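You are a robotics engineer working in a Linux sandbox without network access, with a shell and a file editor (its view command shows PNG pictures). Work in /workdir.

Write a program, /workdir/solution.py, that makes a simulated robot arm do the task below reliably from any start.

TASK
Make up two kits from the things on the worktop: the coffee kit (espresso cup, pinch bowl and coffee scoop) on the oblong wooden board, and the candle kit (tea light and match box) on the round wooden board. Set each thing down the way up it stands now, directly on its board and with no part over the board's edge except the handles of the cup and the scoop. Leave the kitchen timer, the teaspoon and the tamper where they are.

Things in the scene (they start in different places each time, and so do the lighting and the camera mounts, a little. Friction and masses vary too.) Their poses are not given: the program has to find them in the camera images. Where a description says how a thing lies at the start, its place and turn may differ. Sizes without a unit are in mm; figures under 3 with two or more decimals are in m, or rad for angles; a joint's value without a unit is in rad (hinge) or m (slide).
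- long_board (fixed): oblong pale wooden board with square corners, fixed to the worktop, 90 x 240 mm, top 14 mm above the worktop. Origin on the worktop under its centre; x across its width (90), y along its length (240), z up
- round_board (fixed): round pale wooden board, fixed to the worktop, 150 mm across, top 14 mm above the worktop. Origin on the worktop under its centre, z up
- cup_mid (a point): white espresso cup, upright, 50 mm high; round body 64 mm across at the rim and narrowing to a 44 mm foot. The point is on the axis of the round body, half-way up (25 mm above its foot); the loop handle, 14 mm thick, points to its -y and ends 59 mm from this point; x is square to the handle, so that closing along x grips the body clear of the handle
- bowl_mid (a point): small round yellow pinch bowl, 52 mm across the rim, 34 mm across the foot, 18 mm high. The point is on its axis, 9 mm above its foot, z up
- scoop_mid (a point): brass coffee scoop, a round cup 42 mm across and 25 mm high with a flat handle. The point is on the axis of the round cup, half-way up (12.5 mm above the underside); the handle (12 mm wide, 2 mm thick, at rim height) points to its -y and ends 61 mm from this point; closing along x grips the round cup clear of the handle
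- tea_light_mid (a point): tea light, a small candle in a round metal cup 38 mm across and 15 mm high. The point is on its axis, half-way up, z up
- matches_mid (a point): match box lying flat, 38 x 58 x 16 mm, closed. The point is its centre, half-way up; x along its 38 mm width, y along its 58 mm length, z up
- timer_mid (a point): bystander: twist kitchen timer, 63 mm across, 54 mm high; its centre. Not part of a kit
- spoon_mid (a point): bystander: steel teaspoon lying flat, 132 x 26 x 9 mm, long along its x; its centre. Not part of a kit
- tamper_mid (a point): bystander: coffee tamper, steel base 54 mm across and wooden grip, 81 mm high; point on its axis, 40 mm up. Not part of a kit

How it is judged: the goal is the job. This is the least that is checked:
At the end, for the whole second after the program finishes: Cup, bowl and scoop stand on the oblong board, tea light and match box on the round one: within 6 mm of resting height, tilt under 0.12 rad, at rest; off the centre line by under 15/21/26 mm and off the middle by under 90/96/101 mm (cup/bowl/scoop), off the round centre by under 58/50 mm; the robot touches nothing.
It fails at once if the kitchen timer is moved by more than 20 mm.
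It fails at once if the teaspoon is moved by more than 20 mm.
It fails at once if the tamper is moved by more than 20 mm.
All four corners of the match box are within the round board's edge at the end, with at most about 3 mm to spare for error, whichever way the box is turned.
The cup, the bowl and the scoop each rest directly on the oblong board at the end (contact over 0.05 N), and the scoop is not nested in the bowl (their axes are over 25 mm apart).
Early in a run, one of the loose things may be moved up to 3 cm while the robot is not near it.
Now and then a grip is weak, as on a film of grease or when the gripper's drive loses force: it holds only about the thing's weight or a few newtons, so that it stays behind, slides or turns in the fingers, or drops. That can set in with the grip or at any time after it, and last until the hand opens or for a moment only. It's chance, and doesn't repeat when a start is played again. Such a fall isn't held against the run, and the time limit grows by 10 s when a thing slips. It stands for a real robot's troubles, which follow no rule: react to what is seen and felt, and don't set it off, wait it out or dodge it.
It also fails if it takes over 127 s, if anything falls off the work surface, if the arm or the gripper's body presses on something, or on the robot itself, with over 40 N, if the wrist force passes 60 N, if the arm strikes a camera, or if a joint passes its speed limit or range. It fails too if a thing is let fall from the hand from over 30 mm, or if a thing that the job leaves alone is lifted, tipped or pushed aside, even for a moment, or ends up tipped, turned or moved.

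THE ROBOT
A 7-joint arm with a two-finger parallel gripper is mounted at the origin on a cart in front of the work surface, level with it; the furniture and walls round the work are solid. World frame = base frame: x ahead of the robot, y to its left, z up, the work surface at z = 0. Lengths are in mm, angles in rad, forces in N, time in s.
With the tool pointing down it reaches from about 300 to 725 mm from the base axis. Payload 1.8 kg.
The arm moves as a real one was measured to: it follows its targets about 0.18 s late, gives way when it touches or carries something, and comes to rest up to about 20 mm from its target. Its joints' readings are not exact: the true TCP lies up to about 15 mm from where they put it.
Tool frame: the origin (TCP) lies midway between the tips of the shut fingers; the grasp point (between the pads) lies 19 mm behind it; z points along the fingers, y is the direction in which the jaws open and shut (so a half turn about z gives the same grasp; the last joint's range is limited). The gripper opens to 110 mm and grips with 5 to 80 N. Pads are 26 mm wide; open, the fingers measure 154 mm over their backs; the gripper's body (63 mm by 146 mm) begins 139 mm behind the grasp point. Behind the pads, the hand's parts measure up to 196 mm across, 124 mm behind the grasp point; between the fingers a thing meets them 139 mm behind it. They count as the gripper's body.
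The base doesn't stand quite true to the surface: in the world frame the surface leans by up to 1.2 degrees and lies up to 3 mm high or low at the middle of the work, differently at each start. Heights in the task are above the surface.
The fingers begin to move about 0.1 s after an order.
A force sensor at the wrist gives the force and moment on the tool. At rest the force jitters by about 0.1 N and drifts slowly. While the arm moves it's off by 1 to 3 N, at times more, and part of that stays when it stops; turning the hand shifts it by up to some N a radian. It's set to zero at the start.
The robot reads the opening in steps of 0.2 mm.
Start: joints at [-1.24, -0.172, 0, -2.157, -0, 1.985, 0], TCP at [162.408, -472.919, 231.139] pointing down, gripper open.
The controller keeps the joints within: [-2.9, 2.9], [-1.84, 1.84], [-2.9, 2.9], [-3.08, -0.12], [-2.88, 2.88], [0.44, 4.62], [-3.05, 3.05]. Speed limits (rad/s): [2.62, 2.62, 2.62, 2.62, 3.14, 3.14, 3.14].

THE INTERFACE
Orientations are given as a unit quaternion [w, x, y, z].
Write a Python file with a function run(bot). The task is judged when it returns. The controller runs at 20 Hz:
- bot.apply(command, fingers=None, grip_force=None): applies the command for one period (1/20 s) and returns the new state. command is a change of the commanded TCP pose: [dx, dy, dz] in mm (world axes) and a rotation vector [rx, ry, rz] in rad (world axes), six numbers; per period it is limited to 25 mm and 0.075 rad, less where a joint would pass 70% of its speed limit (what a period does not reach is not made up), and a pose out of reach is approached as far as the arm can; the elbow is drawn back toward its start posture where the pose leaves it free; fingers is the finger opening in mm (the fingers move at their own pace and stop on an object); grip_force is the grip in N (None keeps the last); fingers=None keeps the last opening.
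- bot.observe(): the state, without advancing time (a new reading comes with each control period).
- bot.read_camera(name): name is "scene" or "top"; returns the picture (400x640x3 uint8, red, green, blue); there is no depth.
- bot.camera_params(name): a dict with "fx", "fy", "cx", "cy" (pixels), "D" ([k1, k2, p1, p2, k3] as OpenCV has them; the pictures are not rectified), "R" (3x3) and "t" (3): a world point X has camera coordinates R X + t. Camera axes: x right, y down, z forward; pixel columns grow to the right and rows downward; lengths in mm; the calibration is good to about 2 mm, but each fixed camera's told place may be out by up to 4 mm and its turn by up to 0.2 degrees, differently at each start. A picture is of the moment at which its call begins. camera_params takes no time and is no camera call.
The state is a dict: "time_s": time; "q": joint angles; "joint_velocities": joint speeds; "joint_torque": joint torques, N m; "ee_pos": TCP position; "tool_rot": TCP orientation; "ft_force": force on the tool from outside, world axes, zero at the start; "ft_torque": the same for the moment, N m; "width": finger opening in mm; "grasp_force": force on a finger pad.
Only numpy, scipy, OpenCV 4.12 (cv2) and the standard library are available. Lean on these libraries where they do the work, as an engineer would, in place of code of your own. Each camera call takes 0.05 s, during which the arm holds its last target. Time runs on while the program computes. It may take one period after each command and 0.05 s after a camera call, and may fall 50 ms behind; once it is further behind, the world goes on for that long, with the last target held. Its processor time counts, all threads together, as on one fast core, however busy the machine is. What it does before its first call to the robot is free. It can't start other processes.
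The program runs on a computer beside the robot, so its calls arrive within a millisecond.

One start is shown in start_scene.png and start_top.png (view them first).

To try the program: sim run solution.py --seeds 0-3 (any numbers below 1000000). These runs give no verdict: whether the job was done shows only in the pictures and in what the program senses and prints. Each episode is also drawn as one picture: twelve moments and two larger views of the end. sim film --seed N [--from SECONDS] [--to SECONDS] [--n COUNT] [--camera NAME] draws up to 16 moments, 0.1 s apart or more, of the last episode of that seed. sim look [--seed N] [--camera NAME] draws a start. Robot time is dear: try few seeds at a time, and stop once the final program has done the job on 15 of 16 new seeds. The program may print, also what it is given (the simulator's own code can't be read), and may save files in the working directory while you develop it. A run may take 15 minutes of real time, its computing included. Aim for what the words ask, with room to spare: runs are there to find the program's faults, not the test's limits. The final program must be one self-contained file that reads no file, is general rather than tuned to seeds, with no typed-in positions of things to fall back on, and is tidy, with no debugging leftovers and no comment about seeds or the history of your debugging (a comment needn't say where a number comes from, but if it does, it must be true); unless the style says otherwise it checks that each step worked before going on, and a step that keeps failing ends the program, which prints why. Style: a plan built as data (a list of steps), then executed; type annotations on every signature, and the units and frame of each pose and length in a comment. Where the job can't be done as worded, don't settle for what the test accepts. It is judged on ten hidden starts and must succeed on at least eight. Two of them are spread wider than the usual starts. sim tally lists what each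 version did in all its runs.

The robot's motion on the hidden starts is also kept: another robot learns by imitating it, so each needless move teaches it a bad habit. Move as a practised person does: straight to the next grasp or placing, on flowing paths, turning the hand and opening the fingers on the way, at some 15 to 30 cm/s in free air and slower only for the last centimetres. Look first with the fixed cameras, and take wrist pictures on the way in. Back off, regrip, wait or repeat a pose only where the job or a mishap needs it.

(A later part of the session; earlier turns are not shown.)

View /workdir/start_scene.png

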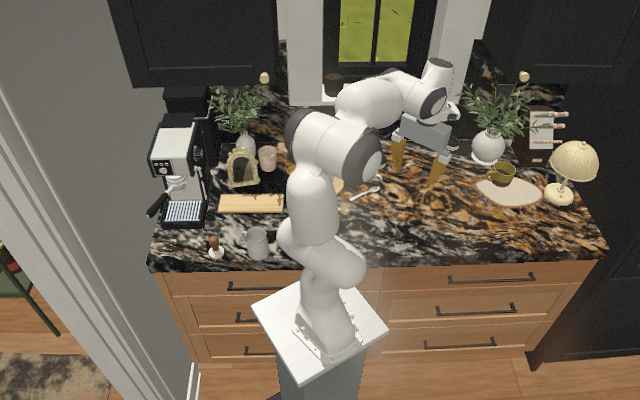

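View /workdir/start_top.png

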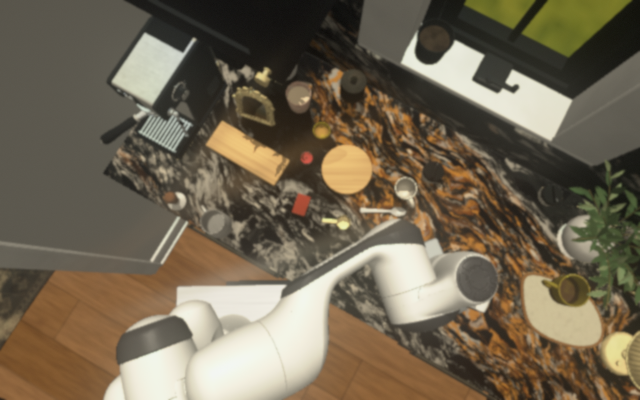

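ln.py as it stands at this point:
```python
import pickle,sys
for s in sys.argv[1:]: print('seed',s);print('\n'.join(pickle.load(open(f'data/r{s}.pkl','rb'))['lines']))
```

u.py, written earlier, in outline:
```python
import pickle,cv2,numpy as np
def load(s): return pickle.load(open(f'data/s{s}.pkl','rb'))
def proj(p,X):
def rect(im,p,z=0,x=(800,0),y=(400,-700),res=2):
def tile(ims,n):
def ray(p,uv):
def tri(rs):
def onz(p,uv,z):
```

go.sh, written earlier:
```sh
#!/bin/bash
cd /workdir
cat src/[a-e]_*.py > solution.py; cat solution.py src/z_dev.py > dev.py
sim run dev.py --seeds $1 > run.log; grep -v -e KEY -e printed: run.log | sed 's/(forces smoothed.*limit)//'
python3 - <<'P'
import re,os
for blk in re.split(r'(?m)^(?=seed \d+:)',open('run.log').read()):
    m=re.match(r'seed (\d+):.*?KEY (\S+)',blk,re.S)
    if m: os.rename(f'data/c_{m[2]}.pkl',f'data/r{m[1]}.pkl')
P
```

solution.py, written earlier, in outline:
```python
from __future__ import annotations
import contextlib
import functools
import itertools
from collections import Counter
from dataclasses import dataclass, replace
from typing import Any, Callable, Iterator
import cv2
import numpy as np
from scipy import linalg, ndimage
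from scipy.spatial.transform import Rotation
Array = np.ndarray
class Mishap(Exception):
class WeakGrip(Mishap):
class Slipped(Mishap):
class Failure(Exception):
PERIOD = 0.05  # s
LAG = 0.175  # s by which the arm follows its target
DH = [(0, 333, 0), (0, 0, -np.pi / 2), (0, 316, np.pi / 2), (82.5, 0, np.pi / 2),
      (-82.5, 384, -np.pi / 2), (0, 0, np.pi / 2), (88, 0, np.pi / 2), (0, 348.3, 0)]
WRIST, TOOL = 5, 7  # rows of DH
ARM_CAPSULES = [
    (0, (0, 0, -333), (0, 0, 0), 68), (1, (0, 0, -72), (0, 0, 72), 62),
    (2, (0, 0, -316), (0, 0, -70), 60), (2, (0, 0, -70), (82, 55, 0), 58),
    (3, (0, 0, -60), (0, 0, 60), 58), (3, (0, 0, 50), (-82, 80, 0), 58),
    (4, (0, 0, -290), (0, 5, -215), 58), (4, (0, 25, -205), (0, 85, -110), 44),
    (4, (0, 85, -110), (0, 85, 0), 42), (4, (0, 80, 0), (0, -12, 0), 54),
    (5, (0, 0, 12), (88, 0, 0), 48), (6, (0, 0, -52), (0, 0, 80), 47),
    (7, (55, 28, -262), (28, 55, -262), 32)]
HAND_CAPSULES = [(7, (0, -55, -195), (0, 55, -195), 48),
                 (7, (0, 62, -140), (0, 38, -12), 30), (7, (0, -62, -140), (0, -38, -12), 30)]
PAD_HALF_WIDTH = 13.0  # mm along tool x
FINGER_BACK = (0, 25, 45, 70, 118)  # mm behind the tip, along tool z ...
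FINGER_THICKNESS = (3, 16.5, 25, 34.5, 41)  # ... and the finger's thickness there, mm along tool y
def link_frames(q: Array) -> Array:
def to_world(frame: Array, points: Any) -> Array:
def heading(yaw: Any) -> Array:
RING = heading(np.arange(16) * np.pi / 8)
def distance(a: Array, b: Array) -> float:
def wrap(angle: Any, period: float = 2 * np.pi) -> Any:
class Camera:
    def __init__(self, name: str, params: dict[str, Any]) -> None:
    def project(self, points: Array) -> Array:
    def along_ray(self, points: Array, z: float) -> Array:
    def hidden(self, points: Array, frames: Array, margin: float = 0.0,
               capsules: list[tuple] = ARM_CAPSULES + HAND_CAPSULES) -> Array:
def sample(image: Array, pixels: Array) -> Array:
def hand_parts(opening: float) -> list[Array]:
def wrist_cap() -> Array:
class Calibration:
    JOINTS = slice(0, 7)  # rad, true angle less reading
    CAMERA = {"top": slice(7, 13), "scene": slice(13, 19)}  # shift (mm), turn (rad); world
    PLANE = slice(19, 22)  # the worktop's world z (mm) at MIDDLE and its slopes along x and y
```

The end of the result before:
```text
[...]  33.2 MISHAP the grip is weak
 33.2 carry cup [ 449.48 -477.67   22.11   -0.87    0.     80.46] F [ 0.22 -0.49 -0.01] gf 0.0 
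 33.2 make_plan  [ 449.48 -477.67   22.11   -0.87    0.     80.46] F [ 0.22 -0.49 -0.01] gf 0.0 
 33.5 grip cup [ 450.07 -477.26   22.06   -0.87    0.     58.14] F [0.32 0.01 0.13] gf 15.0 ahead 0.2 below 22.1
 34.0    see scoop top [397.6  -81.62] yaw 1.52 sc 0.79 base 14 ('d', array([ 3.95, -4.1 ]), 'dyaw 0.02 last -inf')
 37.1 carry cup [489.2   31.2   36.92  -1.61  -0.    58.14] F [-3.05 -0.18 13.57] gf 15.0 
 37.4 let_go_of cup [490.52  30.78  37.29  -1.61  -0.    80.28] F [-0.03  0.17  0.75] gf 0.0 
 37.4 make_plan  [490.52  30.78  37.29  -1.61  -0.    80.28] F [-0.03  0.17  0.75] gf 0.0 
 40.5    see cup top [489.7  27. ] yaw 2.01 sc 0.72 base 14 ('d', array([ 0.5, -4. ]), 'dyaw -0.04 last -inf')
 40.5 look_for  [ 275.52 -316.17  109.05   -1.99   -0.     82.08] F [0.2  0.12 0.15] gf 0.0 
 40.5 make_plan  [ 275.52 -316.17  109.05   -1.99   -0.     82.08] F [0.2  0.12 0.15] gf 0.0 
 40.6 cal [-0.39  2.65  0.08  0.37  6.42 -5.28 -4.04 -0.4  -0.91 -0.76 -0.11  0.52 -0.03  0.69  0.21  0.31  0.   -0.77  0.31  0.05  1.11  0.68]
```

```bash
cd /workdir && cat > src/y_fault.py <<'E'


_track, _find, _hide = Scene.track, View.find, set()
def track(self, name, view, *a):
    _hide.clear()
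    if view.time > 0.5 and not self.on_its_board('scoop'): _hide.add('tea light')
    _track(self, name, view, *a)
View.find = lambda self, name, *a: [] if name in _hide else _find(self, name, *a)
Scene.track = track
E
./gof.sh 202; python3 ln.py 202 | grep -e let_go -e look -e miss | cut -c1-60
```

```text
seed 202: ran (43.8 s, 3.55 s of it while the program computed)
  peaks : {'wrist_N': 11.73, 'joint_speed': 0.53}
    Could not reach for the tea light: it has moved.
    Could not look for the tea light: there is no sight of the tea light.
    Both kits are made up.
    err ['match box 23.7', 'cup 2.3', 'bowl 4.0', 'match box 1.6', 'scoop 3.8', 'tea light 1.0']
    margin {'tea light': 23.4, 'match box': 19.8, 'cup': 11.7, 'bowl': 14.9, 'scoop': 21.4}
    furn 30 (#0) q5 0.69 q6 2.76 q7 2.35 tilt 0.30 track 5.6 looks 3
seed 202 drawn, picture: /workdir/pics/film_90_202.png
1 run
  1.1    miss tea light
  2.1    miss tea light
  7.0 let_go_of match box [496.16  -7.97  14.78   0.23   0. 
  8.5 look_for tea light [521.1  -24.48 111.82   0.21  -0.  
 13.6 let_go_of bowl [ 550.86 -409.12   14.63    0.8    -0. 
 18.9 let_go_of cup [ 505.51 -467.85   35.38    1.66   -0.  
 24.8 let_go_of match box [496.33  -6.48  14.97  -0.01  -0. 
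 30.5 let_go_of scoop [ 595.57 -353.69   17.85    0.19   -0.
 33.1 look_for  [ 329.67 -523.89  109.64   -0.06   -0.     5
 38.9 let_go_of tea light [495.36  52.51  15.14  -1.57  -0. 
 41.5 look_for  [ 344.7  -240.15  109.72   -1.86    0.     5
```

```bash
cd /workdir && cat src/[a-e]_*.py > solution.py && awk 'length>100' solution.py; grep -n -i -E 'seed|debug|pickle|open\(|print\(' solution.py; md5sum solution.py; sim run solution.py --seeds 300-307 | sed 's/(forces smoothed.*limit)//'
```

```text
467:def footprint(name: str, spot: Spot, margin: float) -> Array:
518:                wood = footprint(board, spot, 3) & self.unhidden
677:            region &= footprint(name, old, 25)
681:                region &= ~footprint(other, spot, 3)
1248:    def open(self, opening: float) -> None:
1343:                    print(f"Could not {step}: {mishap}.")
1387:        self.arm.open(self.hold.width + play)
1449:            arm.open(hold.width + RELEASE_PLAY)
1502:        print("Both kits are made up.")
1504:        print(f"Stopped: {failure}.")
5da9de4fb753e2ede96c7b119597d36a  solution.py
seed 300: ran (34.94 s, 1.64 s of it while the program computed)
  peaks : {'wrist_N': 7.93, 'joint_speed': 0.46}
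  printed:
    Could not carry the match box: it slipped from the fingers.
    Could not carry the bowl: there is no clear way.
    Could not carry the bowl: there is no clear way.
    Could not carry the bowl: there is no clear way.
    Could not carry the bowl: there is no clear way.
    Stopped: failed 4 times to carry the bowl.
seed 301: ran (35.1 s, 1.5 s of it while the program computed)
  peaks : {'wrist_N': 10.25, 'joint_speed': 0.49}
  printed:
    Both kits are made up.
seed 302: ran (34.58 s, 1.68 s of it while the program computed)
  peaks : {'wrist_N': 9.96, 'joint_speed': 0.42}
  printed:
    Both kits are made up.
seed 303: ran (34.66 s, 2.51 s of it while the program computed)
  peaks : {'wrist_N': 10.11, 'joint_speed': 0.43}
  printed:
    Both kits are made up.
seed 304: ran (41.65 s, 2.3 s of it while the program computed)
  peaks : {'wrist_N': 8.99, 'joint_speed': 0.48}
  printed:
    Could not look for the tea light: there is no sight of the tea light.
    Could not look for the tea light, match box, cup, bowl, scoop: there is no sight of the tea light.
    Could not look for the tea light, match box, cup, bowl, scoop: there is no sight of the tea light.
    Could not look for the tea light, match box, cup, bowl, scoop: there is no sight of the tea light.
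    Could not look for the tea light, match box, cup, bowl, scoop: there is no sight of the tea light.
    Stopped: failed 4 times to look for the tea light, match box, cup, bowl, scoop.
seed 305: ran (34.36 s, 1.56 s of it while the program computed)
  peaks : {'wrist_N': 9.13, 'joint_speed': 0.5}
  printed:
    Could not carry the tea light: the grip is weak.
    Both kits are made up.
seed 306: ran (37.26 s, 2.01 s of it while the program computed)
  peaks : {'wrist_N': 7.62, 'joint_speed': 0.46}
  printed:
    Both kits are made up.
seed 307: ran (34.16 s, 1.36 s of it while the program computed)
  peaks : {'wrist_N': 7.95, 'joint_speed': 0.47}
  printed:
    Both kits are made up.
seed 300 drawn, picture: /workdir/pics/film_98_300.png
seed 301 drawn, picture: /workdir/pics/film_98_301.png
seed 302 drawn, picture: /workdir/pics/film_98_302.png
seed 303 drawn, picture: /workdir/pics/film_98_303.png
seed 304 drawn, picture: /workdir/pics/film_98_304.png
seed 305 drawn, picture: /workdir/pics/film_98_305.png
seed 306 drawn, picture: /workdir/pics/film_98_306.png
seed 307 drawn, picture: /workdir/pics/film_98_307.png
8 run
```

View /workdir/pics/film_98_300.png

View /workdir/pics/film_98_304.png

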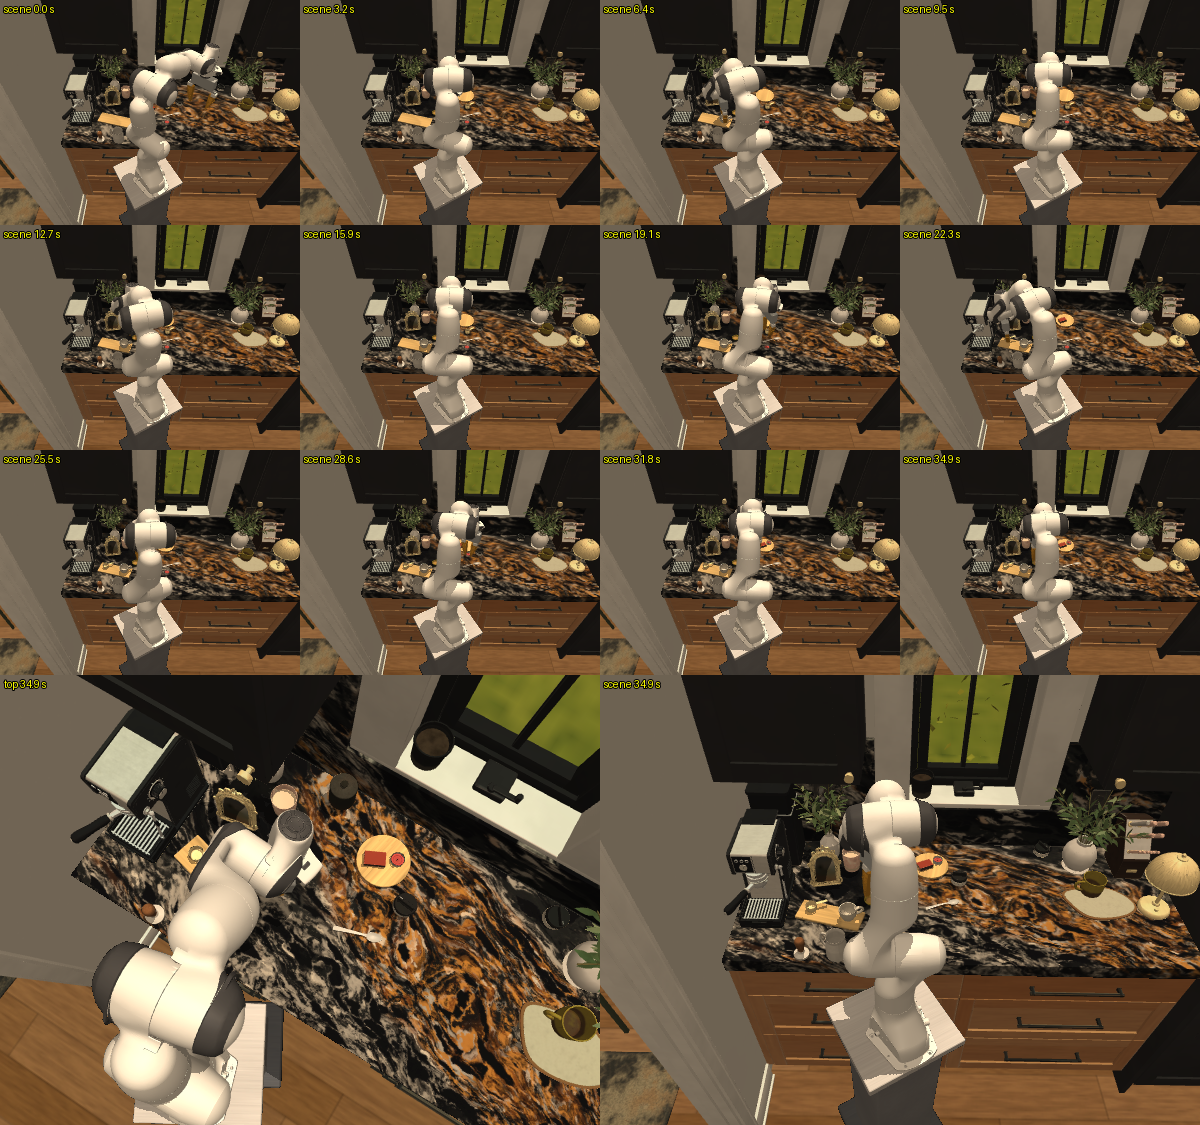

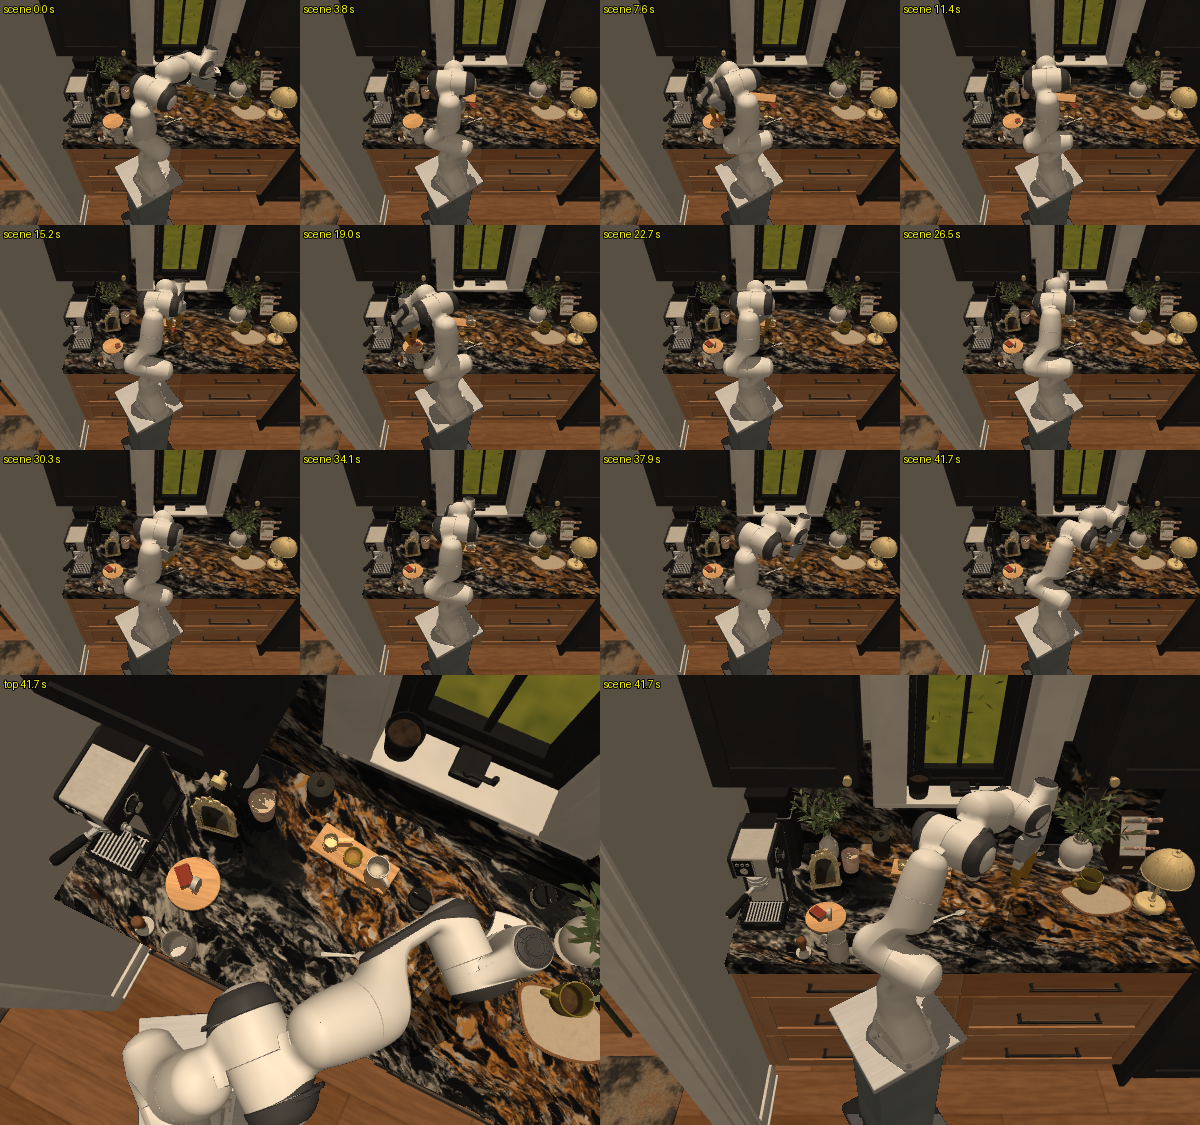

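```bash
cd /workdir && sim film --seed 304 --from 17.9 --to 20.9 --n 16 --camera scene
```

```text
picture: /workdir/pics/part_2_304.png
```

```bash
cd /workdir && python3 - <<'E'
import cv2,numpy as np
im=cv2.imread('pics/part_2_304.png')
t=[cv2.resize(im[r*225+85:r*225+145,c*300+85:c*300+155],None,fx=6,fy=6,interpolation=cv2.INTER_CUBIC) for r in range(4) for c in range(4)]
cv2.imwrite('m.png',np.vstack([np.hstack(t[k:k+4]) for k in range(0,16,4)]))
E
./go.sh 300,304; python3 ln.py 300; python3 ln.py 304
```

View /workdir/m.png

```text
seed 300: ran (35.66 s, 2.71 s of it while the program computed)
  peaks : {'wrist_N': 10.42, 'joint_speed': 0.46}
    Both kits are made up.
    err ['cup 2.1', 'match box 2.1', 'scoop 3.4', 'tea light 2.5', 'bowl 0.0']
    margin {'tea light': 20.6, 'match box': 15.5, 'cup': 13.0, 'bowl': 17.6, 'scoop': 20.3}
    furn 3 (#0) q5 0.14 q6 2.82 q7 2.02 tilt 0.15 track 6.5 looks 1
seed 304: ran (44.1 s, 3.35 s of it while the program computed)
  peaks : {'wrist_N': 8.59, 'joint_speed': 0.48}
    Could not carry the match box: the grip is weak.
    Could not look for the tea light: there is no sight of the tea light.
    Could not look for the tea light, match box, cup, bowl, scoop: there is no sight of the tea light.
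    Could not look for the tea light, match box, cup, bowl, scoop: there is no sight of the tea light.
    Could not look for the tea light, match box, cup, bowl, scoop: there is no sight of the tea light.
    Could not look for the tea light, match box, cup, bowl, scoop: there is no sight of the tea light.
    Stopped: failed 4 times to look for the tea light, match box, cup, bowl, scoop.
    err ['tea light 3.1', 'cup 3.2', 'match box 1.6', 'bowl 2.1', 'scoop 4.5']
    margin {'tea light': 15.7, 'match box': 12.5, 'cup': 11.2, 'bowl': 15.3, 'scoop': 21.8}
    furn 17 (#1) q5 0.30 q6 2.67 q7 1.98 tilt 0.15 track 6.1 looks 5
seed 300 drawn, picture: /workdir/pics/film_100_300.png
seed 304 drawn, picture: /workdir/pics/film_100_304.png
2 run
seed 300
  0.2    see round board top [ 540.7  -466.11] yaw 0.00 sc 0.88 base 0 
  0.2    see long board top [487.41  -7.74] yaw 0.79 sc 0.93 base 0 
  0.3    see match box top [ 468.56 -290.18] yaw 1.65 sc 0.82 base 0 
  0.3    see cup top [ 384.42 -229.38] yaw 4.57 sc 0.69 base 0 
  0.4    see bowl top [ 479.07 -170.26] yaw 0.00 sc 0.96 base 0 
  0.4    see scoop top [ 416.72 -411.19] yaw 4.83 sc 0.94 base 0 
  0.5    see timer top [ 414.78 -520.98] yaw 0.00 sc 0.65 base 0 
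  0.5    see tamper top [376.83 147.89] yaw 0.00 sc 0.66 base 0 
  0.6    see teaspoon scene [ 337.85 -392.87] yaw 1.39 sc 0.76 base 0 
  0.6    see timer scene [ 410.69 -516.54] yaw 0.00 sc 0.76 base 0 ('d', array([-4.1 ,  4.44]), 'dyaw 0.00 last 0.0')
  0.9 make_plan  [ 162.89 -465.75  225.48   -1.21    0.02  110.52] F [0. 0. 0.] gf 0.0 
  3.6 reach_for cup [ 384.44 -228.91   21.93   -1.71    0.     93.96] F [ 0.28 -0.18  0.42] gf 0.0 ahead 0.0 below 22.0
  4.0 grip cup [ 384.02 -229.55   21.88   -1.71    0.     58.86] F [-0.26 -0.11 -0.05] gf 15.0 ahead -0.2 below 21.9
  4.3    see tea light top [ 288.26 -325.84] yaw 0.00 sc 0.90 base 0 
  6.0 carry cup [440.19 -59.22  35.92  -1.81  -0.    58.86] F [-3.48  0.73 11.13] gf 15.0 
  6.4    see timer top [ 414.78 -520.98] yaw 0.00 sc 0.66 base 0 ('d', array([ 4.1 , -4.44]), 'dyaw 0.00 last -inf')
  6.5    see teaspoon top [ 338.43 -396.63] yaw 1.34 sc 0.81 base 0 ('d', array([ 0.58, -3.76]), 'dyaw -0.05 last -inf')
  6.5 let_go_of cup [440.62 -60.    36.22  -1.81  -0.    80.28] F [ 0.09 -0.14  0.97] gf 0.0 
  6.7 make_plan  [440.62 -60.    36.22  -1.81  -0.    80.28] F [ 0.09 -0.14  0.97] gf 0.0 
  9.2 reach_for match box [ 467.79 -291.6     0.06   -1.5    -0.     68.04] F [-0.71  0.45  3.68] gf 2.3 ahead 0.0 below 1.5
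  9.6 grip match box [ 470.17 -291.13    0.9    -1.49   -0.     37.44] F [-0.25  0.35 -0.57] gf 15.0 ahead -1.1 below 0.9
 11.3 carry match box [ 539.9  -441.04   15.03   -1.4     0.     37.44] F [-1.34  1.32  6.01] gf 15.0 
 11.6    see cup top [438.69 -57.64] yaw 4.56 sc 0.63 base 14 ('d', array([-1.55,  1.37]), 'dyaw 0.08 last -inf')
 11.7 let_go_of match box [ 540.89 -441.93   15.16   -1.4    -0.     52.56] F [0.21 0.33 0.46] gf 0.0 
 13.7 reach_for scoop [ 417.52 -410.99   -0.22   -1.68   -0.     72.  ] F [-0.39  0.69  2.37] gf 1.9 ahead 0.0 below 1.5
 14.1 grip scoop [ 419.55 -413.16    0.89   -1.68   -0.     38.16] F [0.4  0.11 0.27] gf 15.0 ahead -0.9 below 0.9
 15.5    see match box top [ 537.72 -439.48] yaw 1.75 sc 0.89 base 14 ('d', array([-2. ,  0.5]), 'dyaw 0.01 last -inf')
 17.2 carry scoop [542.01  45.84  15.26  -1.84  -0.    38.16] F [-1.86  0.34  9.  ] gf 15.0 
 17.6 let_go_of scoop [543.31  45.14  15.36  -1.84  -0.    58.5 ] F [-0.06 -0.18  0.01] gf 0.0 
 20.4    see scoop top [545.25  45.24] yaw 4.55 sc 0.83 base 14 ('d', array([ 3. , -1.5]), 'dyaw -0.07 last -inf')
 21.2 reach_for tea light [ 289.92 -325.55   -0.31   -0.79    0.     68.04] F [0.39 3.45 9.57] gf 5.3 ahead 0.0 below 1.5
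 21.7 grip tea light [ 288.71 -327.95    1.02   -0.79   -0.     34.74] F [0.27 0.29 1.26] gf 15.0 ahead -1.8 below 1.0
 24.5 carry tea light [ 541.81 -503.24   15.02   -1.23    0.     34.74] F [-1.38  2.13 10.5 ] gf 15.0 
 24.8 let_go_of tea light [ 542.68 -502.94   14.94   -1.23   -0.     54.54] F [0.22 0.29 0.14] gf 0.0 
 26.8    see tea light top [ 538.69 -501.52] yaw 0.00 sc 0.93 base 14 ('d', array([-2.5,  0. ]), 'dyaw 0.44 last -inf')
 27.7 reach_for bowl [ 480.61 -171.17    1.34    0.08   -0.15   82.08] F [0.35 0.35 1.42] gf 0.9 ahead -1.9 below 3.4
 28.2 grip bowl [ 481.   -170.54    2.8     0.08   -0.15   46.98] F [ 0.42 -0.34  0.6 ] gf 15.0 ahead -1.9 below 2.8
 30.3 carry bowl [493.04  -5.51  16.82   0.23  -0.15  46.98] F [-3.07 -0.58  7.7 ] gf 15.0 
 30.6 let_go_of bowl [492.45  -6.07  16.38   0.23  -0.15  68.22] F [0.68 0.04 1.13] gf 0.0 
 33.6    see bowl top [491.19  -5.94] yaw 0.00 sc 0.85 base 14 ('d', array([0., 0.]), 'dyaw -0.15 last -inf')
 33.7 look_for  [ 301.23 -293.15  108.6    -0.15    0.     70.02] F [ 0.07  0.56 -0.06] gf 0.0 
 33.7 make_plan  [ 301.23 -293.15  108.6    -0.15    0.     70.02] F [ 0.07  0.56 -0.06] gf 0.0 
 33.8 cal [-0.3   1.73 -0.03 -0.32  6.67 -5.73 -4.01 -0.66  0.24 -0.31 -0.34 -0.2  -0.07  0.02  0.06 -0.23 -0.1   0.55  0.11  0.26  0.84  0.07]
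seed 304
  0.1    see round board top [493.88  15.99] yaw 0.00 sc 0.98 base 0 
  0.2    see long board top [ 535.09 -423.81] yaw 0.90 sc 0.82 base 0 
  0.2    see tea light top [ 361.52 -258.95] yaw 0.00 sc 0.92 base 0 
  0.3    see match box top [ 404.22 -456.33] yaw 0.01 sc 0.86 base 0 
  0.3    see cup top [ 417.4  -177.38] yaw 3.01 sc 0.69 base 0 
  0.4    see bowl top [ 421.86 -368.29] yaw 0.00 sc 0.77 base 0 
  0.5    see timer top [ 406.44 -584.64] yaw 0.00 sc 0.69 base 0 
  0.5    see tamper top [389.37 150.53] yaw 0.00 sc 0.75 base 0 
  0.6    see scoop scene [ 341.81 -357.93] yaw 3.42 sc 0.69 base 0 
  0.6    see teaspoon scene [ 275.12 -382.92] yaw 1.47 sc 0.65 base 0 
  0.8 make_plan  [ 163.87 -462.17  225.51   -1.21    0.02  110.52] F [0. 0. 0.] gf 0.0 
  3.4 reach_for tea light [ 361.85 -260.32    0.09   -1.2     0.     68.04] F [-1.65 -0.84  3.92] gf 2.4 ahead 0.0 below 1.5
  3.8 grip tea light [ 363.36 -259.79    1.15   -1.2    -0.     34.74] F [-0.09  0.3   1.03] gf 15.0 ahead -1.5 below 1.1
  4.8    miss scoop
  5.3    see scoop top [ 332.99 -346.07] yaw 3.66 sc 0.88 base 0 ('d', array([-8.82, 11.86]), 'dyaw 0.24 last -inf')
  6.6 carry tea light [468.27 -11.94  15.31  -1.22  -0.01  34.74] F [-3.41 -0.94 10.74] gf 15.0 
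  7.1    see teaspoon top [ 273.57 -381.19] yaw 1.45 sc 0.76 base 0 ('d', array([-1.55,  1.73]), 'dyaw -0.02 last -inf')
  7.1 let_go_of tea light [468.72 -11.48  15.27  -1.22  -0.    54.54] F [-0.81  0.05  0.6 ] gf 0.0 
  7.4 make_plan  [468.72 -11.48  15.27  -1.22  -0.    54.54] F [-0.81  0.05  0.6 ] gf 0.0 
  9.9 reach_for cup [ 416.41 -176.82   21.63   -0.13    0.     93.96] F [ 0.34  0.13 -0.19] gf 0.0 ahead 0.0 below 22.0
 10.3 grip cup [ 416.56 -176.46   21.59   -0.13    0.     58.86] F [ 0.37 -0.19  1.53] gf 15.0 ahead 0.9 below 21.6
 12.1    see tea light top [464.99 -12.05] yaw 0.00 sc 0.91 base 14 ('d', array([-2.78, -1.48]), 'dyaw 0.02 last -inf')
 12.2    miss bowl
 12.2    see scoop top [ 336.02 -346.07] yaw 3.63 sc 0.92 base 0 ('d', array([3.03, 0.  ]), 'dyaw -0.04 last 11.5')
 12.9 carry cup [ 492.04 -478.46   35.39    0.43   -0.     58.86] F [-1.52  1.63  7.06] gf 15.0 
 13.3 let_go_of cup [ 492.72 -477.96   36.78    0.43   -0.     80.28] F [-0.18  0.23  0.95] gf 0.0 
 13.3 make_plan  [ 492.72 -477.96   36.78    0.43   -0.     80.28] F [-0.18  0.23  0.95] gf 0.0 
 15.6 reach_for match box [ 402.85 -456.51   -0.1     0.01    0.     68.04] F [-0.98  0.83  7.62] gf 4.4 ahead 0.0 below 1.5
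 16.0 grip match box [ 404.56 -455.77    0.41    0.01    0.     37.44] F [-0.21  0.28  1.15] gf 15.1 ahead -0.4 below 0.4
 17.3 MISHAP the grip is weak
 17.3 carry match box [ 404.54 -456.11    1.81    0.01   -0.     52.92] F [ 0.06 -0.23 -0.29] gf 0.0 
 17.3 make_plan  [ 404.54 -456.11    1.81    0.01   -0.     52.92] F [ 0.06 -0.23 -0.29] gf 0.0 
 17.6 grip match box [ 404.42 -456.06    1.61    0.01   -0.     37.44] F [ 0.1  -0.39 -0.17] gf 15.0 ahead -0.2 below 1.6
 19.4    see cup top [ 495.9  -477.06] yaw 3.57 sc 0.62 base 14 ('d', array([3., 1.]), 'dyaw 0.00 last -inf')
 20.9 carry match box [513.72  36.18  15.65   0.31  -0.    37.44] F [-1.49  0.48  7.08] gf 15.0 
 21.1    miss tea light
 21.1 let_go_of match box [514.63  35.41  15.62   0.31  -0.    52.56] F [ 0.55 -1.07 -0.15] gf 0.0 
 21.2 make_plan  [514.63  35.41  15.62   0.31  -0.    52.56] F [ 0.55 -1.07 -0.15] gf 0.0 
 21.5    miss tea light
 23.8    see match box top [514.21  34.67] yaw 0.30 sc 0.76 base 14 ('d', array([ 0.68, -1.45]), 'dyaw -0.01 last -inf')
 24.4 reach_for bowl [ 422.62 -367.83   -0.59    0.31    0.     82.08] F [0.12 1.79 5.76] gf 3.3 ahead 0.0 below 1.5
 24.9 grip bowl [ 422.92 -368.73    0.53    0.31   -0.     45.  ] F [-0.23  0.34  1.47] gf 15.1 ahead -0.9 below 0.5
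 26.8 carry bowl [ 536.69 -420.26   14.27    0.3     0.     44.82] F [-3.17  1.6   5.22] gf 15.6 
 27.1 let_go_of bowl [ 536.81 -420.4    14.52    0.3     0.     68.04] F [-0.3   0.08  0.9 ] gf 0.2 
 27.1 make_plan  [ 536.81 -420.4    14.52    0.3     0.     68.04] F [-0.3   0.08  0.9 ] gf 0.2 
 29.1 MISHAP there is no sight of the tea light
 29.1 look_for tea light [ 481.67 -465.93  110.47    0.24   -0.     70.02] F [0.33 0.25 0.1 ] gf 0.0 
 29.1 make_plan  [ 481.67 -465.93  110.47    0.24   -0.     70.02] F [0.33 0.25 0.1 ] gf 0.0 
 31.1 reach_for scoop [ 337.84 -344.62    1.47    0.31   -0.15   72.  ] F [0.26 0.05 0.95] gf 0.9 ahead -3.0 below 3.4
 31.6 grip scoop [ 339.15 -346.22    2.79    0.31   -0.15   37.26] F [ 0.05 -0.77  0.02] gf 15.0 ahead -2.9 below 2.8
 31.9    see bowl top [ 534.47 -418.88] yaw 0.00 sc 0.85 base 14 ('d', array([-1.38,  1.64]), 'dyaw 0.01 last -inf')
 33.7 carry scoop [ 581.52 -359.26   16.24    1.36   -0.15   37.26] F [-1.92  0.88  8.75] gf 15.0 
 34.0 let_go_of scoop [ 582.44 -359.46   16.36    1.36   -0.15   58.32] F [-0.13 -0.15  0.68] gf 0.1 
 36.3    see scoop top [ 584.64 -364.72] yaw 4.58 sc 0.87 base 14 ('d', array([ 3.74, -2.59]), 'dyaw -0.09 last -inf')
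 36.8 MISHAP there is no sight of the tea light
 36.8 look_for  [ 281.46 -376.09  109.42    0.86    0.     59.94] F [ 0.22 -0.17 -0.23] gf 0.0 
 36.8 make_plan  [ 281.46 -376.09  109.42    0.86    0.     59.94] F [ 0.22 -0.17 -0.23] gf 0.0 
 38.3 MISHAP there is no sight of the tea light
 38.3 look_for  [ 263.26 -505.38  110.02    0.59   -0.     59.94] F [ 0.22  0.22 -0.11] gf 0.0 
 38.3 make_plan  [ 263.26 -505.38  110.02    0.59   -0.     59.94] F [ 0.22  0.22 -0.11] gf 0.0 
 39.9 MISHAP there is no sight of the tea light
 39.9 look_for  [ 149.03 -445.68  109.18    0.43   -0.     59.94] F [ 0.16 -0.4   0.06] gf 0.0 
 39.9 make_plan  [ 149.03 -445.68  109.18    0.43   -0.     59.94] F [ 0.16 -0.4   0.06] gf 0.0 
 41.8 MISHAP there is no sight of the tea light
 41.8 look_for  [ 212.09 -635.56  108.67    0.35   -0.     59.94] F [-0.37  0.68 -0.48] gf 0.0 
 41.9 cal [ 0.08  2.19  0.27 -0.28  5.58 -6.13 -4.03 -0.43  1.   -0.07  0.61  0.09  0.73  0.83 -0.17  0.37 -0.42 -0.33 -0.38 -0.08 -0.33  0.81]
```

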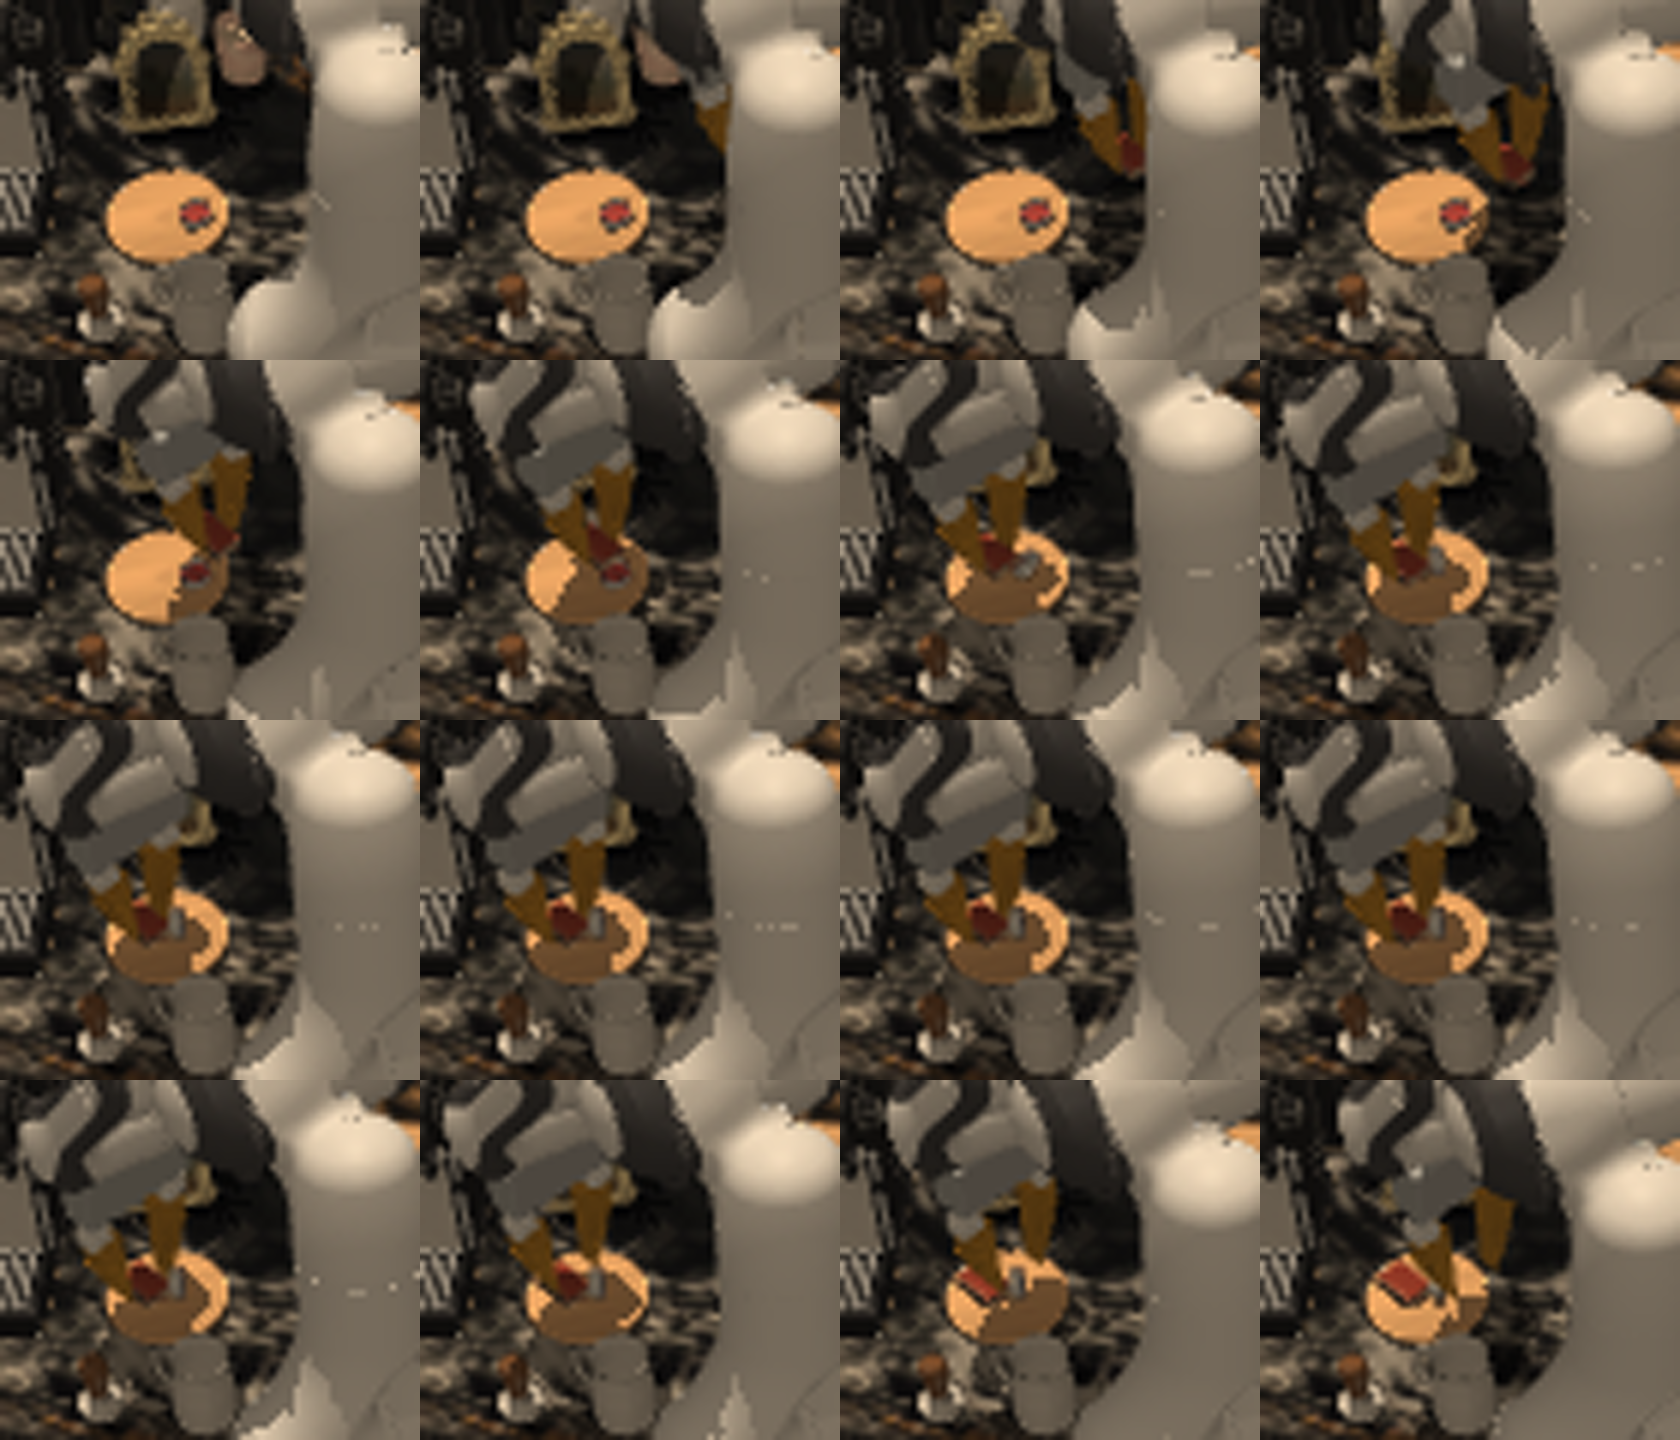

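```bash
cd /workdir && cat > clr.py <<'E'
import sys,glob,re
from u import *
from solution import *
np.set_printoptions(suppress=True,precision=1,linewidth=200)
def analyse(seed,verbose=False):
    d=pickle.load(open(f'data/r{seed}.pkl','rb'))
    cal=Calibration(Camera('top',d['top_p']))
    T=np.array([l[0]['time_s'] for l in d['log']]);A=np.array([l[3] for l in d['log']]);P=[]
    for l in d['log']:
        cal.error=l[5];F=cal.frames(l[0]['q'])[TOOL];y,t,_=(cal.lean().inv()*Rotation.from_matrix(F[:3,:3])).as_euler('ZYX')
        P.append(np.r_[cal.work_from_world(F[:3,3]),y,t,l[0]['width']])
    P=np.array(P);out=[]
    for n,a,t0,t1 in d['ev']:
        if n not in('carry','reach_for','look_for'): continue
        k=(T>t0)&(T<=t1)
        if not k.any(): continue
        sp=[p[3] for p in d['pics'] if p[1]['time_s']<=t1][-1];sp={m:Spot(**s) for m,s in sp.items()}
        if not sp: continue
        hold=None
        if n=='carry':
            s=sp[a[0]];p=P[k][0];hold=Hold(a[0],p[5],s.yaw-p[3],p[4],(s.xy-p[:2])@heading(p[3]),p[2]-s.base)
        for o in sp:
            if o in KITS or (o==a[0] and n!='look_for'): continue
            g=survey(P[k],obstacles({o:sp[o]}),hold)[0][:,len(FURNITURE):].min(1);ga=survey(A[k],obstacles({o:sp[o]}),hold)[0][:,len(FURNITURE):].min(1)
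            if g.min()<min(10,g[0]-1,g[-1]-1): 
                out.append('%s %s/%s %.0f(plan %.0f) t%.1f'%(n[:5],a[0],o,g.min(),ga.min(),T[k][g.argmin()]))
            if verbose and o=='tea light' and n=='carry' and g.min()<20:
                for t,p,x in zip(T[k],P[k],g):
                    if x<30: print('%.2f'%t,p,'gap %.1f'%x,'under %.1f'%(p[2]-hold.below), 'axis dist %.1f'%-inset(a[0],hold.spot(p),sp[o].xy))
    print(seed,out)
if __name__=='__main__':
    for s in sys.argv[1:]: analyse(s,len(sys.argv)==2)
E
python3 clr.py 304; python3 clr.py 10 14 26 39 100 101 102 104 105 107 108 109 111 200 201 203 204 205 206 207 300; cat mc.py
```

```text
20.05 [488.2 -67.1  42.2   0.2   0.   37.4] gap 22.8 under 40.6 axis dist 40.1
20.10 [490.2 -55.7  41.1   0.3   0.   37.4] gap 14.5 under 39.5 axis dist 29.6
20.15 [492.4 -44.1  39.9   0.3   0.   37.4] gap 9.8 under 38.3 axis dist 19.1
20.20 [495.  -32.5  38.6   0.3   0.   37.4] gap 8.0 under 37.0 axis dist 8.7
20.30 [501.5  -9.8  35.6   0.3   0.   37.4] gap 5.0 under 34.0 axis dist 6.5
20.35 [504.6   0.7  33.7   0.3   0.   37.4] gap 3.1 under 32.1 axis dist 12.4
20.40 [507.2   9.8  31.6   0.3   0.   37.4] gap 1.2 under 30.0 axis dist 17.5
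20.45 [509.5  17.3  29.5   0.3   0.   37.4] gap 3.3 under 27.9 axis dist 21.9
20.50 [512.1  23.1  28.    0.3  -0.   37.4] gap 7.1 under 26.4 axis dist 26.1
20.55 [513.1  27.8  26.1   0.3  -0.   37.4] gap 9.9 under 24.5 axis dist 28.5
20.60 [513.1  31.4  23.9   0.3  -0.   37.4] gap 11.8 under 22.3 axis dist 29.7
20.65 [512.7  34.1  21.7   0.3   0.   37.4] gap 13.0 under 20.1 axis dist 30.2
20.70 [512.7  35.9  19.8   0.3   0.   37.4] gap 14.1 under 18.2 axis dist 30.7
20.75 [512.9  36.7  18.2   0.3  -0.   37.4] gap 14.8 under 16.6 axis dist 31.2
20.80 [513.3  36.8  16.8   0.3  -0.   37.4] gap 15.1 under 15.2 axis dist 31.6
20.85 [513.7  36.2  15.7   0.3  -0.   37.4] gap 15.1 under 14.1 axis dist 31.8
304 ['reach cup/tea light 7(plan 8) t7.9', 'reach match box/cup 7(plan 9) t14.0', 'carry match box/tea light 1(plan 3) t20.4', 'carry bowl/cup 9(plan 12) t26.6']
10 ['carry tea light/cup 1(plan 1) t6.2']
14 ['carry bowl/cup 9(plan 11) t12.6', 'reach scoop/tea light 6(plan 9) t20.7', 'reach match box/cup 9(plan 9) t28.8']
26 ['reach cup/tea light 7(plan 8) t7.7', 'reach bowl/cup 7(plan 9) t13.2', 'reach scoop/tea light 7(plan 8) t24.3', 'reach scoop/match box 7(plan 7) t24.5', 'look_ tea light/scoop 8(plan 9) t30.8']
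39 ['reach scoop/cup 8(plan 9) t7.3', 'reach tea light/scoop 8(plan 9) t12.4', 'carry bowl/cup 9(plan 9) t26.3']
100 ['reach match box/tea light 7(plan 8) t9.1', 'carry cup/scoop 6(plan 7) t24.7']
101 ['reach tea light/bowl 7(plan 9) t7.7', 'reach scoop/match box 8(plan 9) t26.9', 'look_ tea light/scoop 8(plan 9) t32.0']
102 ['reach bowl/match box 7(plan 9) t8.0', 'carry tea light/match box 9(plan 11) t20.2', 'reach scoop/tea light 7(plan 9) t21.1']
104 ['reach match box/tea light 7(plan 9) t8.1', 'reach scoop/cup 7(plan 9) t28.4', 'look_ tea light/scoop 6(plan 6) t33.4']
105 ['reach tea light/cup 7(plan 7) t33.3', 'look_ tea light/tea light 7(plan 9) t39.7']
107 ['reach bowl/match box 7(plan 8) t25.4', 'carry bowl/cup 9(plan 11) t29.6', 'look_ tea light/cup 9(plan 11) t30.7']
108 ['reach match box/tea light 8(plan 9) t8.1']
109 ['reach match box/tea light 7(plan 8) t13.0']
111 ['reach match box/cup 9(plan 12) t3.3', 'reach scoop/bowl 7(plan 9) t12.7', 'reach tea light/scoop 7(plan 9) t16.9', 'reach cup/tea light 7(plan 9) t23.0', 'look_ tea light/cup 6(plan 9) t35.3']
200 ['reach match box/tea light 7(plan 8) t7.3', 'reach scoop/match box 7(plan 9) t12.5', 'reach cup/bowl 7(plan 9) t23.3', 'look_ tea light/cup 7(plan 9) t28.0']
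201 ['reach scoop/tea light 7(plan 9) t8.1', 'reach bowl/scoop 7(plan 9) t13.4', 'reach match box/cup 8(plan 9) t26.6', 'look_ tea light/match box 6(plan 8) t32.9']
203 ['reach bowl/tea light 7(plan 8) t7.4', 'carry bowl/scoop 7(plan 9) t9.6', 'reach cup/bowl 7(plan 9) t11.7', 'reach match box/cup 6(plan 9) t16.6', 'reach scoop/match box 5(plan 7) t23.9']
204 ['reach bowl/match box 7(plan 9) t7.2', 'reach scoop/tea light 7(plan 9) t19.0', 'reach cup/scoop 7(plan 8) t24.6']
205 ['reach cup/match box 6(plan 7) t6.7', 'carry tea light/match box 9(plan 12) t20.8', 'look_ tea light/bowl 7(plan 9) t27.6']
206 ['reach bowl/cup 7(plan 8) t13.0', 'reach tea light/bowl 6(plan 9) t18.4', 'reach scoop/tea light 7(plan 9) t24.5']
207 ['carry match box/scoop 8(plan 5) t4.7', 'reach cup/tea light 7(plan 9) t22.9', 'look_ tea light/cup 6(plan 7) t27.9']
300 ['carry scoop/cup 2(plan 3) t16.2']
from off import *
from multiprocessing import Pool
W=lambda n,u:n*heading(ROOM.yaw)+u*heading(ROOM.yaw+np.pi/2)
def one(s):
    r=np.random.default_rng(s);name=list(BOARD_OF)[s%5];b=list(KITS)[::r.choice([1,-1])]
    while 1:
        sp={b[0]:Spot(W(r.uniform(360,490),r.uniform(80,270+50*(b[0][0]=='r'))),ROOM.yaw+np.pi/2+r.uniform(-.45,.2)),b[1]:Spot(W(r.uniform(570,730),r.uniform(-240,20)),ROOM.yaw+np.pi/2+r.uniform(-.45,.2))}
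        n,u=r.uniform(380,690),r.uniform(20,230);x=Spot(W(n,u),r.uniform(0,6.28))
        pts=np.r_[body_outline(name,x),[x.xy+SHAPES[name].handle_end*heading(x.yaw)]]
        if all(inset(k,v,body_outline(name,x)).max()<-8 and clearances(at_height(body_outline(k,v),0.),FURNITURE).min()>10 for k,v in sp.items()) and clearances(at_height(pts,0.),FURNITURE).min()>15:break
    sp[name]=x;st=np.r_[sp[b[r.integers(2)]].xy,16,-.5,0,60];t=time.time()
    c,h,g,p=best_delivery(name,sp,set(),st);g2=g.copy();g2[5]=h.width;p2=p.copy();p2[5]=h.width;t1=time.time()-t
    try:
        A=best_path(st,g,(32,SHAPES[name].height-h.below+20),0,sp,None);Bp=best_path(g2,p2,(24,17),0,sp,h);t2=time.time()-t-t1
        sp[name]=h.spot(p);C=best_path(p,np.r_[380,-280,2,-.6,0,70],(SHAPES[name].height+18-h.below,35),0,sp,None)
    except Mishap: return (-99,99,s,name,round(n),round(u),h.tilt,c,0,0)
    G,S=survey(np.r_[A,Bp,C],FURNITURE,None)
    return (round(float(G.min()),1),round(float(S.max()),1),s,name,round(n),round(u),h.tilt,int(G.min(0).argmin()),round(t1,2),round(t2,2))
O=Pool(4).map(one,range(600))
print(np.percentile([o[0] for o in O],[1,5,20,50]),np.percentile([o[-2:] for o in O],[50,95],axis=0)*100)
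for o in sorted(O)[:14]+sorted(O,key=lambda o:-o[1])[:6]:print(o)
```

```bash
cd /workdir && cat off.py; nproc; python3 - <<'E'
import glob
from u import *
from solution import *
np.set_printoptions(suppress=True,precision=0,linewidth=200)
R={};gaps=[]
for f in sorted(glob.glob('data/r*.pkl')):
    d=pickle.load(open(f,'rb'));sp={}
    for p in d['pics']:
        for n,s in p[3].items():
            if n not in sp and s['score']>0: sp[n]=Spot(**s)
    for n in BYSTANDERS:
        if n in d['spots']: sp[n]=Spot(**d['spots'][n])
    for n,s in sp.items():
        r=in_frame_of(ROOM,s.xy);k=n if n not in BOARD_OF else 'loose'
        if n in KITS: k+=' L' if r[1]>100 else ' R'
        R.setdefault(k,[]).append([*r,100*wrap(s.yaw-ROOM.yaw-np.pi/2,np.pi)])
    gaps.append([min(-inset(a,sp[a],body_outline(b,sp[b])).max() for a in G for b in BOARD_OF if a!=b and a in sp and b in sp) for G in (BOARD_OF,KITS,BYSTANDERS)])
for k,v in R.items(): print(k,len(v),np.min(v,0),np.max(v,0))
print(np.sort(gaps,0).T)
E
```

```text
# first look and planning on recorded starts, without the simulator
import sys,time,os
os.system('cat src/[a-e]_*.py > solution.py')
from solution import *
from u import load
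np.set_printoptions(suppress=True,linewidth=200,precision=1)
class B:
    def __init__(s,d):s.d=d
    def observe(s):return s.d['state']
    def camera_params(s,n):return s.d[n+'_p']
    def read_camera(s,n):return s.d[n]
if __name__=='__main__':
 for s in range(int(sys.argv[1]),int(sys.argv[2])):
    t=time.time();j=Job(B(load(s)));t1=time.time();P=j.make_plan();t2=time.time();cal=j.scene.calibration
    qm=np.array([-.5,.2,0,-2.3,0,2.5,0]);err=cal.work_from_world(cal.frames(qm)[7][:3,3])-link_frames(qm)[7][:3,3]
    spots=dict(j.scene.spots);placed=set();pose=j.arm.aim;o='';rise=0
    for st in P[:-1:4]:
        n=st.things[0];c,h,g,p=best_delivery(n,spots,placed,pose);t3=time.time()
        best_path(pose,g,(rise,SHAPES[n].height-h.below+20),5,spots,None);g2=g.copy();g2[5]=h.width;p2=p.copy();p2[5]=h.width
        best_path(g2,p2,(24,17),5,spots,h)
        o+=' %s c%.1f t%.2f (%.2fs)'%(n[:3],c-travel_time(pose,g)-travel_time(g,p),h.tilt,time.time()-t3);pose=p;spots[n]=h.spot(p);placed.add(n);rise=SHAPES[n].height+18-h.below
    print(s,'%.1f %.1f'%(t1-t,t2-t1),o,[n+('?' if n in j.scene.spots else '') for n in BOARD_OF if not j.scene.located(n)],*['%s%d%s'%(n[:2],100*j.scene.spots[n].score,in_frame_of(ROOM,j.scene.spots[n].xy).astype(int)) for n in BYSTANDERS if n in j.scene.spots])
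 print(abs(posture(j.arm.aim[None])[0][0]-cal.frames(j.arm.state['q'])).max((1,2)),abs(posture(j.arm.aim[None])[0][0]-cal.frames(j.arm.state['q']))[:,:3,:3].max())
4
long board R 24 [ 416. -194.  -30.] [704.  92.  -9.]
round board L 22 [ 384.  150. -103.] [ 446.  290. -103.]
loose 180 [ 401. -224. -154.] [683. 194. 156.]
timer 36 [ 465. -404. -103.] [ 780.  227. -103.]
tamper 36 [ 245.  127. -103.] [ 706.  376. -103.]
teaspoon 36 [ 337. -315.  -14.] [545. -89.  74.]
long board L 12 [370. 144. -24.] [485. 244.  -3.]
round board R 14 [ 617. -192. -103.] [ 706.   -9. -103.]
[[-3.  2.  5.  7. 10. 13. 19. 22. 22. 23. 24. 28. 28. 28. 29. 30. 31. 31. 31. 31. 31. 32. 33. 34. 34. 35. 35. 35. 36. 38. 38. 39. 40. 43. 43. 72.]
 [ 3.  4.  6.  7. 10. 22. 23. 25. 27. 28. 28. 29. 29. 30. 30. 30. 31. 35. 35. 37. 37. 38. 41. 42. 43. 45. 46. 47. 48. 50. 51. 51. 52. 55. 56. 60.]
 [16. 16. 20. 23. 24. 25. 27. 27. 31. 32. 32. 33. 35. 36. 37. 38. 38. 39. 40. 41. 42. 42. 44. 46. 47. 48. 53. 58. 63. 63. 67. 68. 69. 71. 73. 93.]]
```

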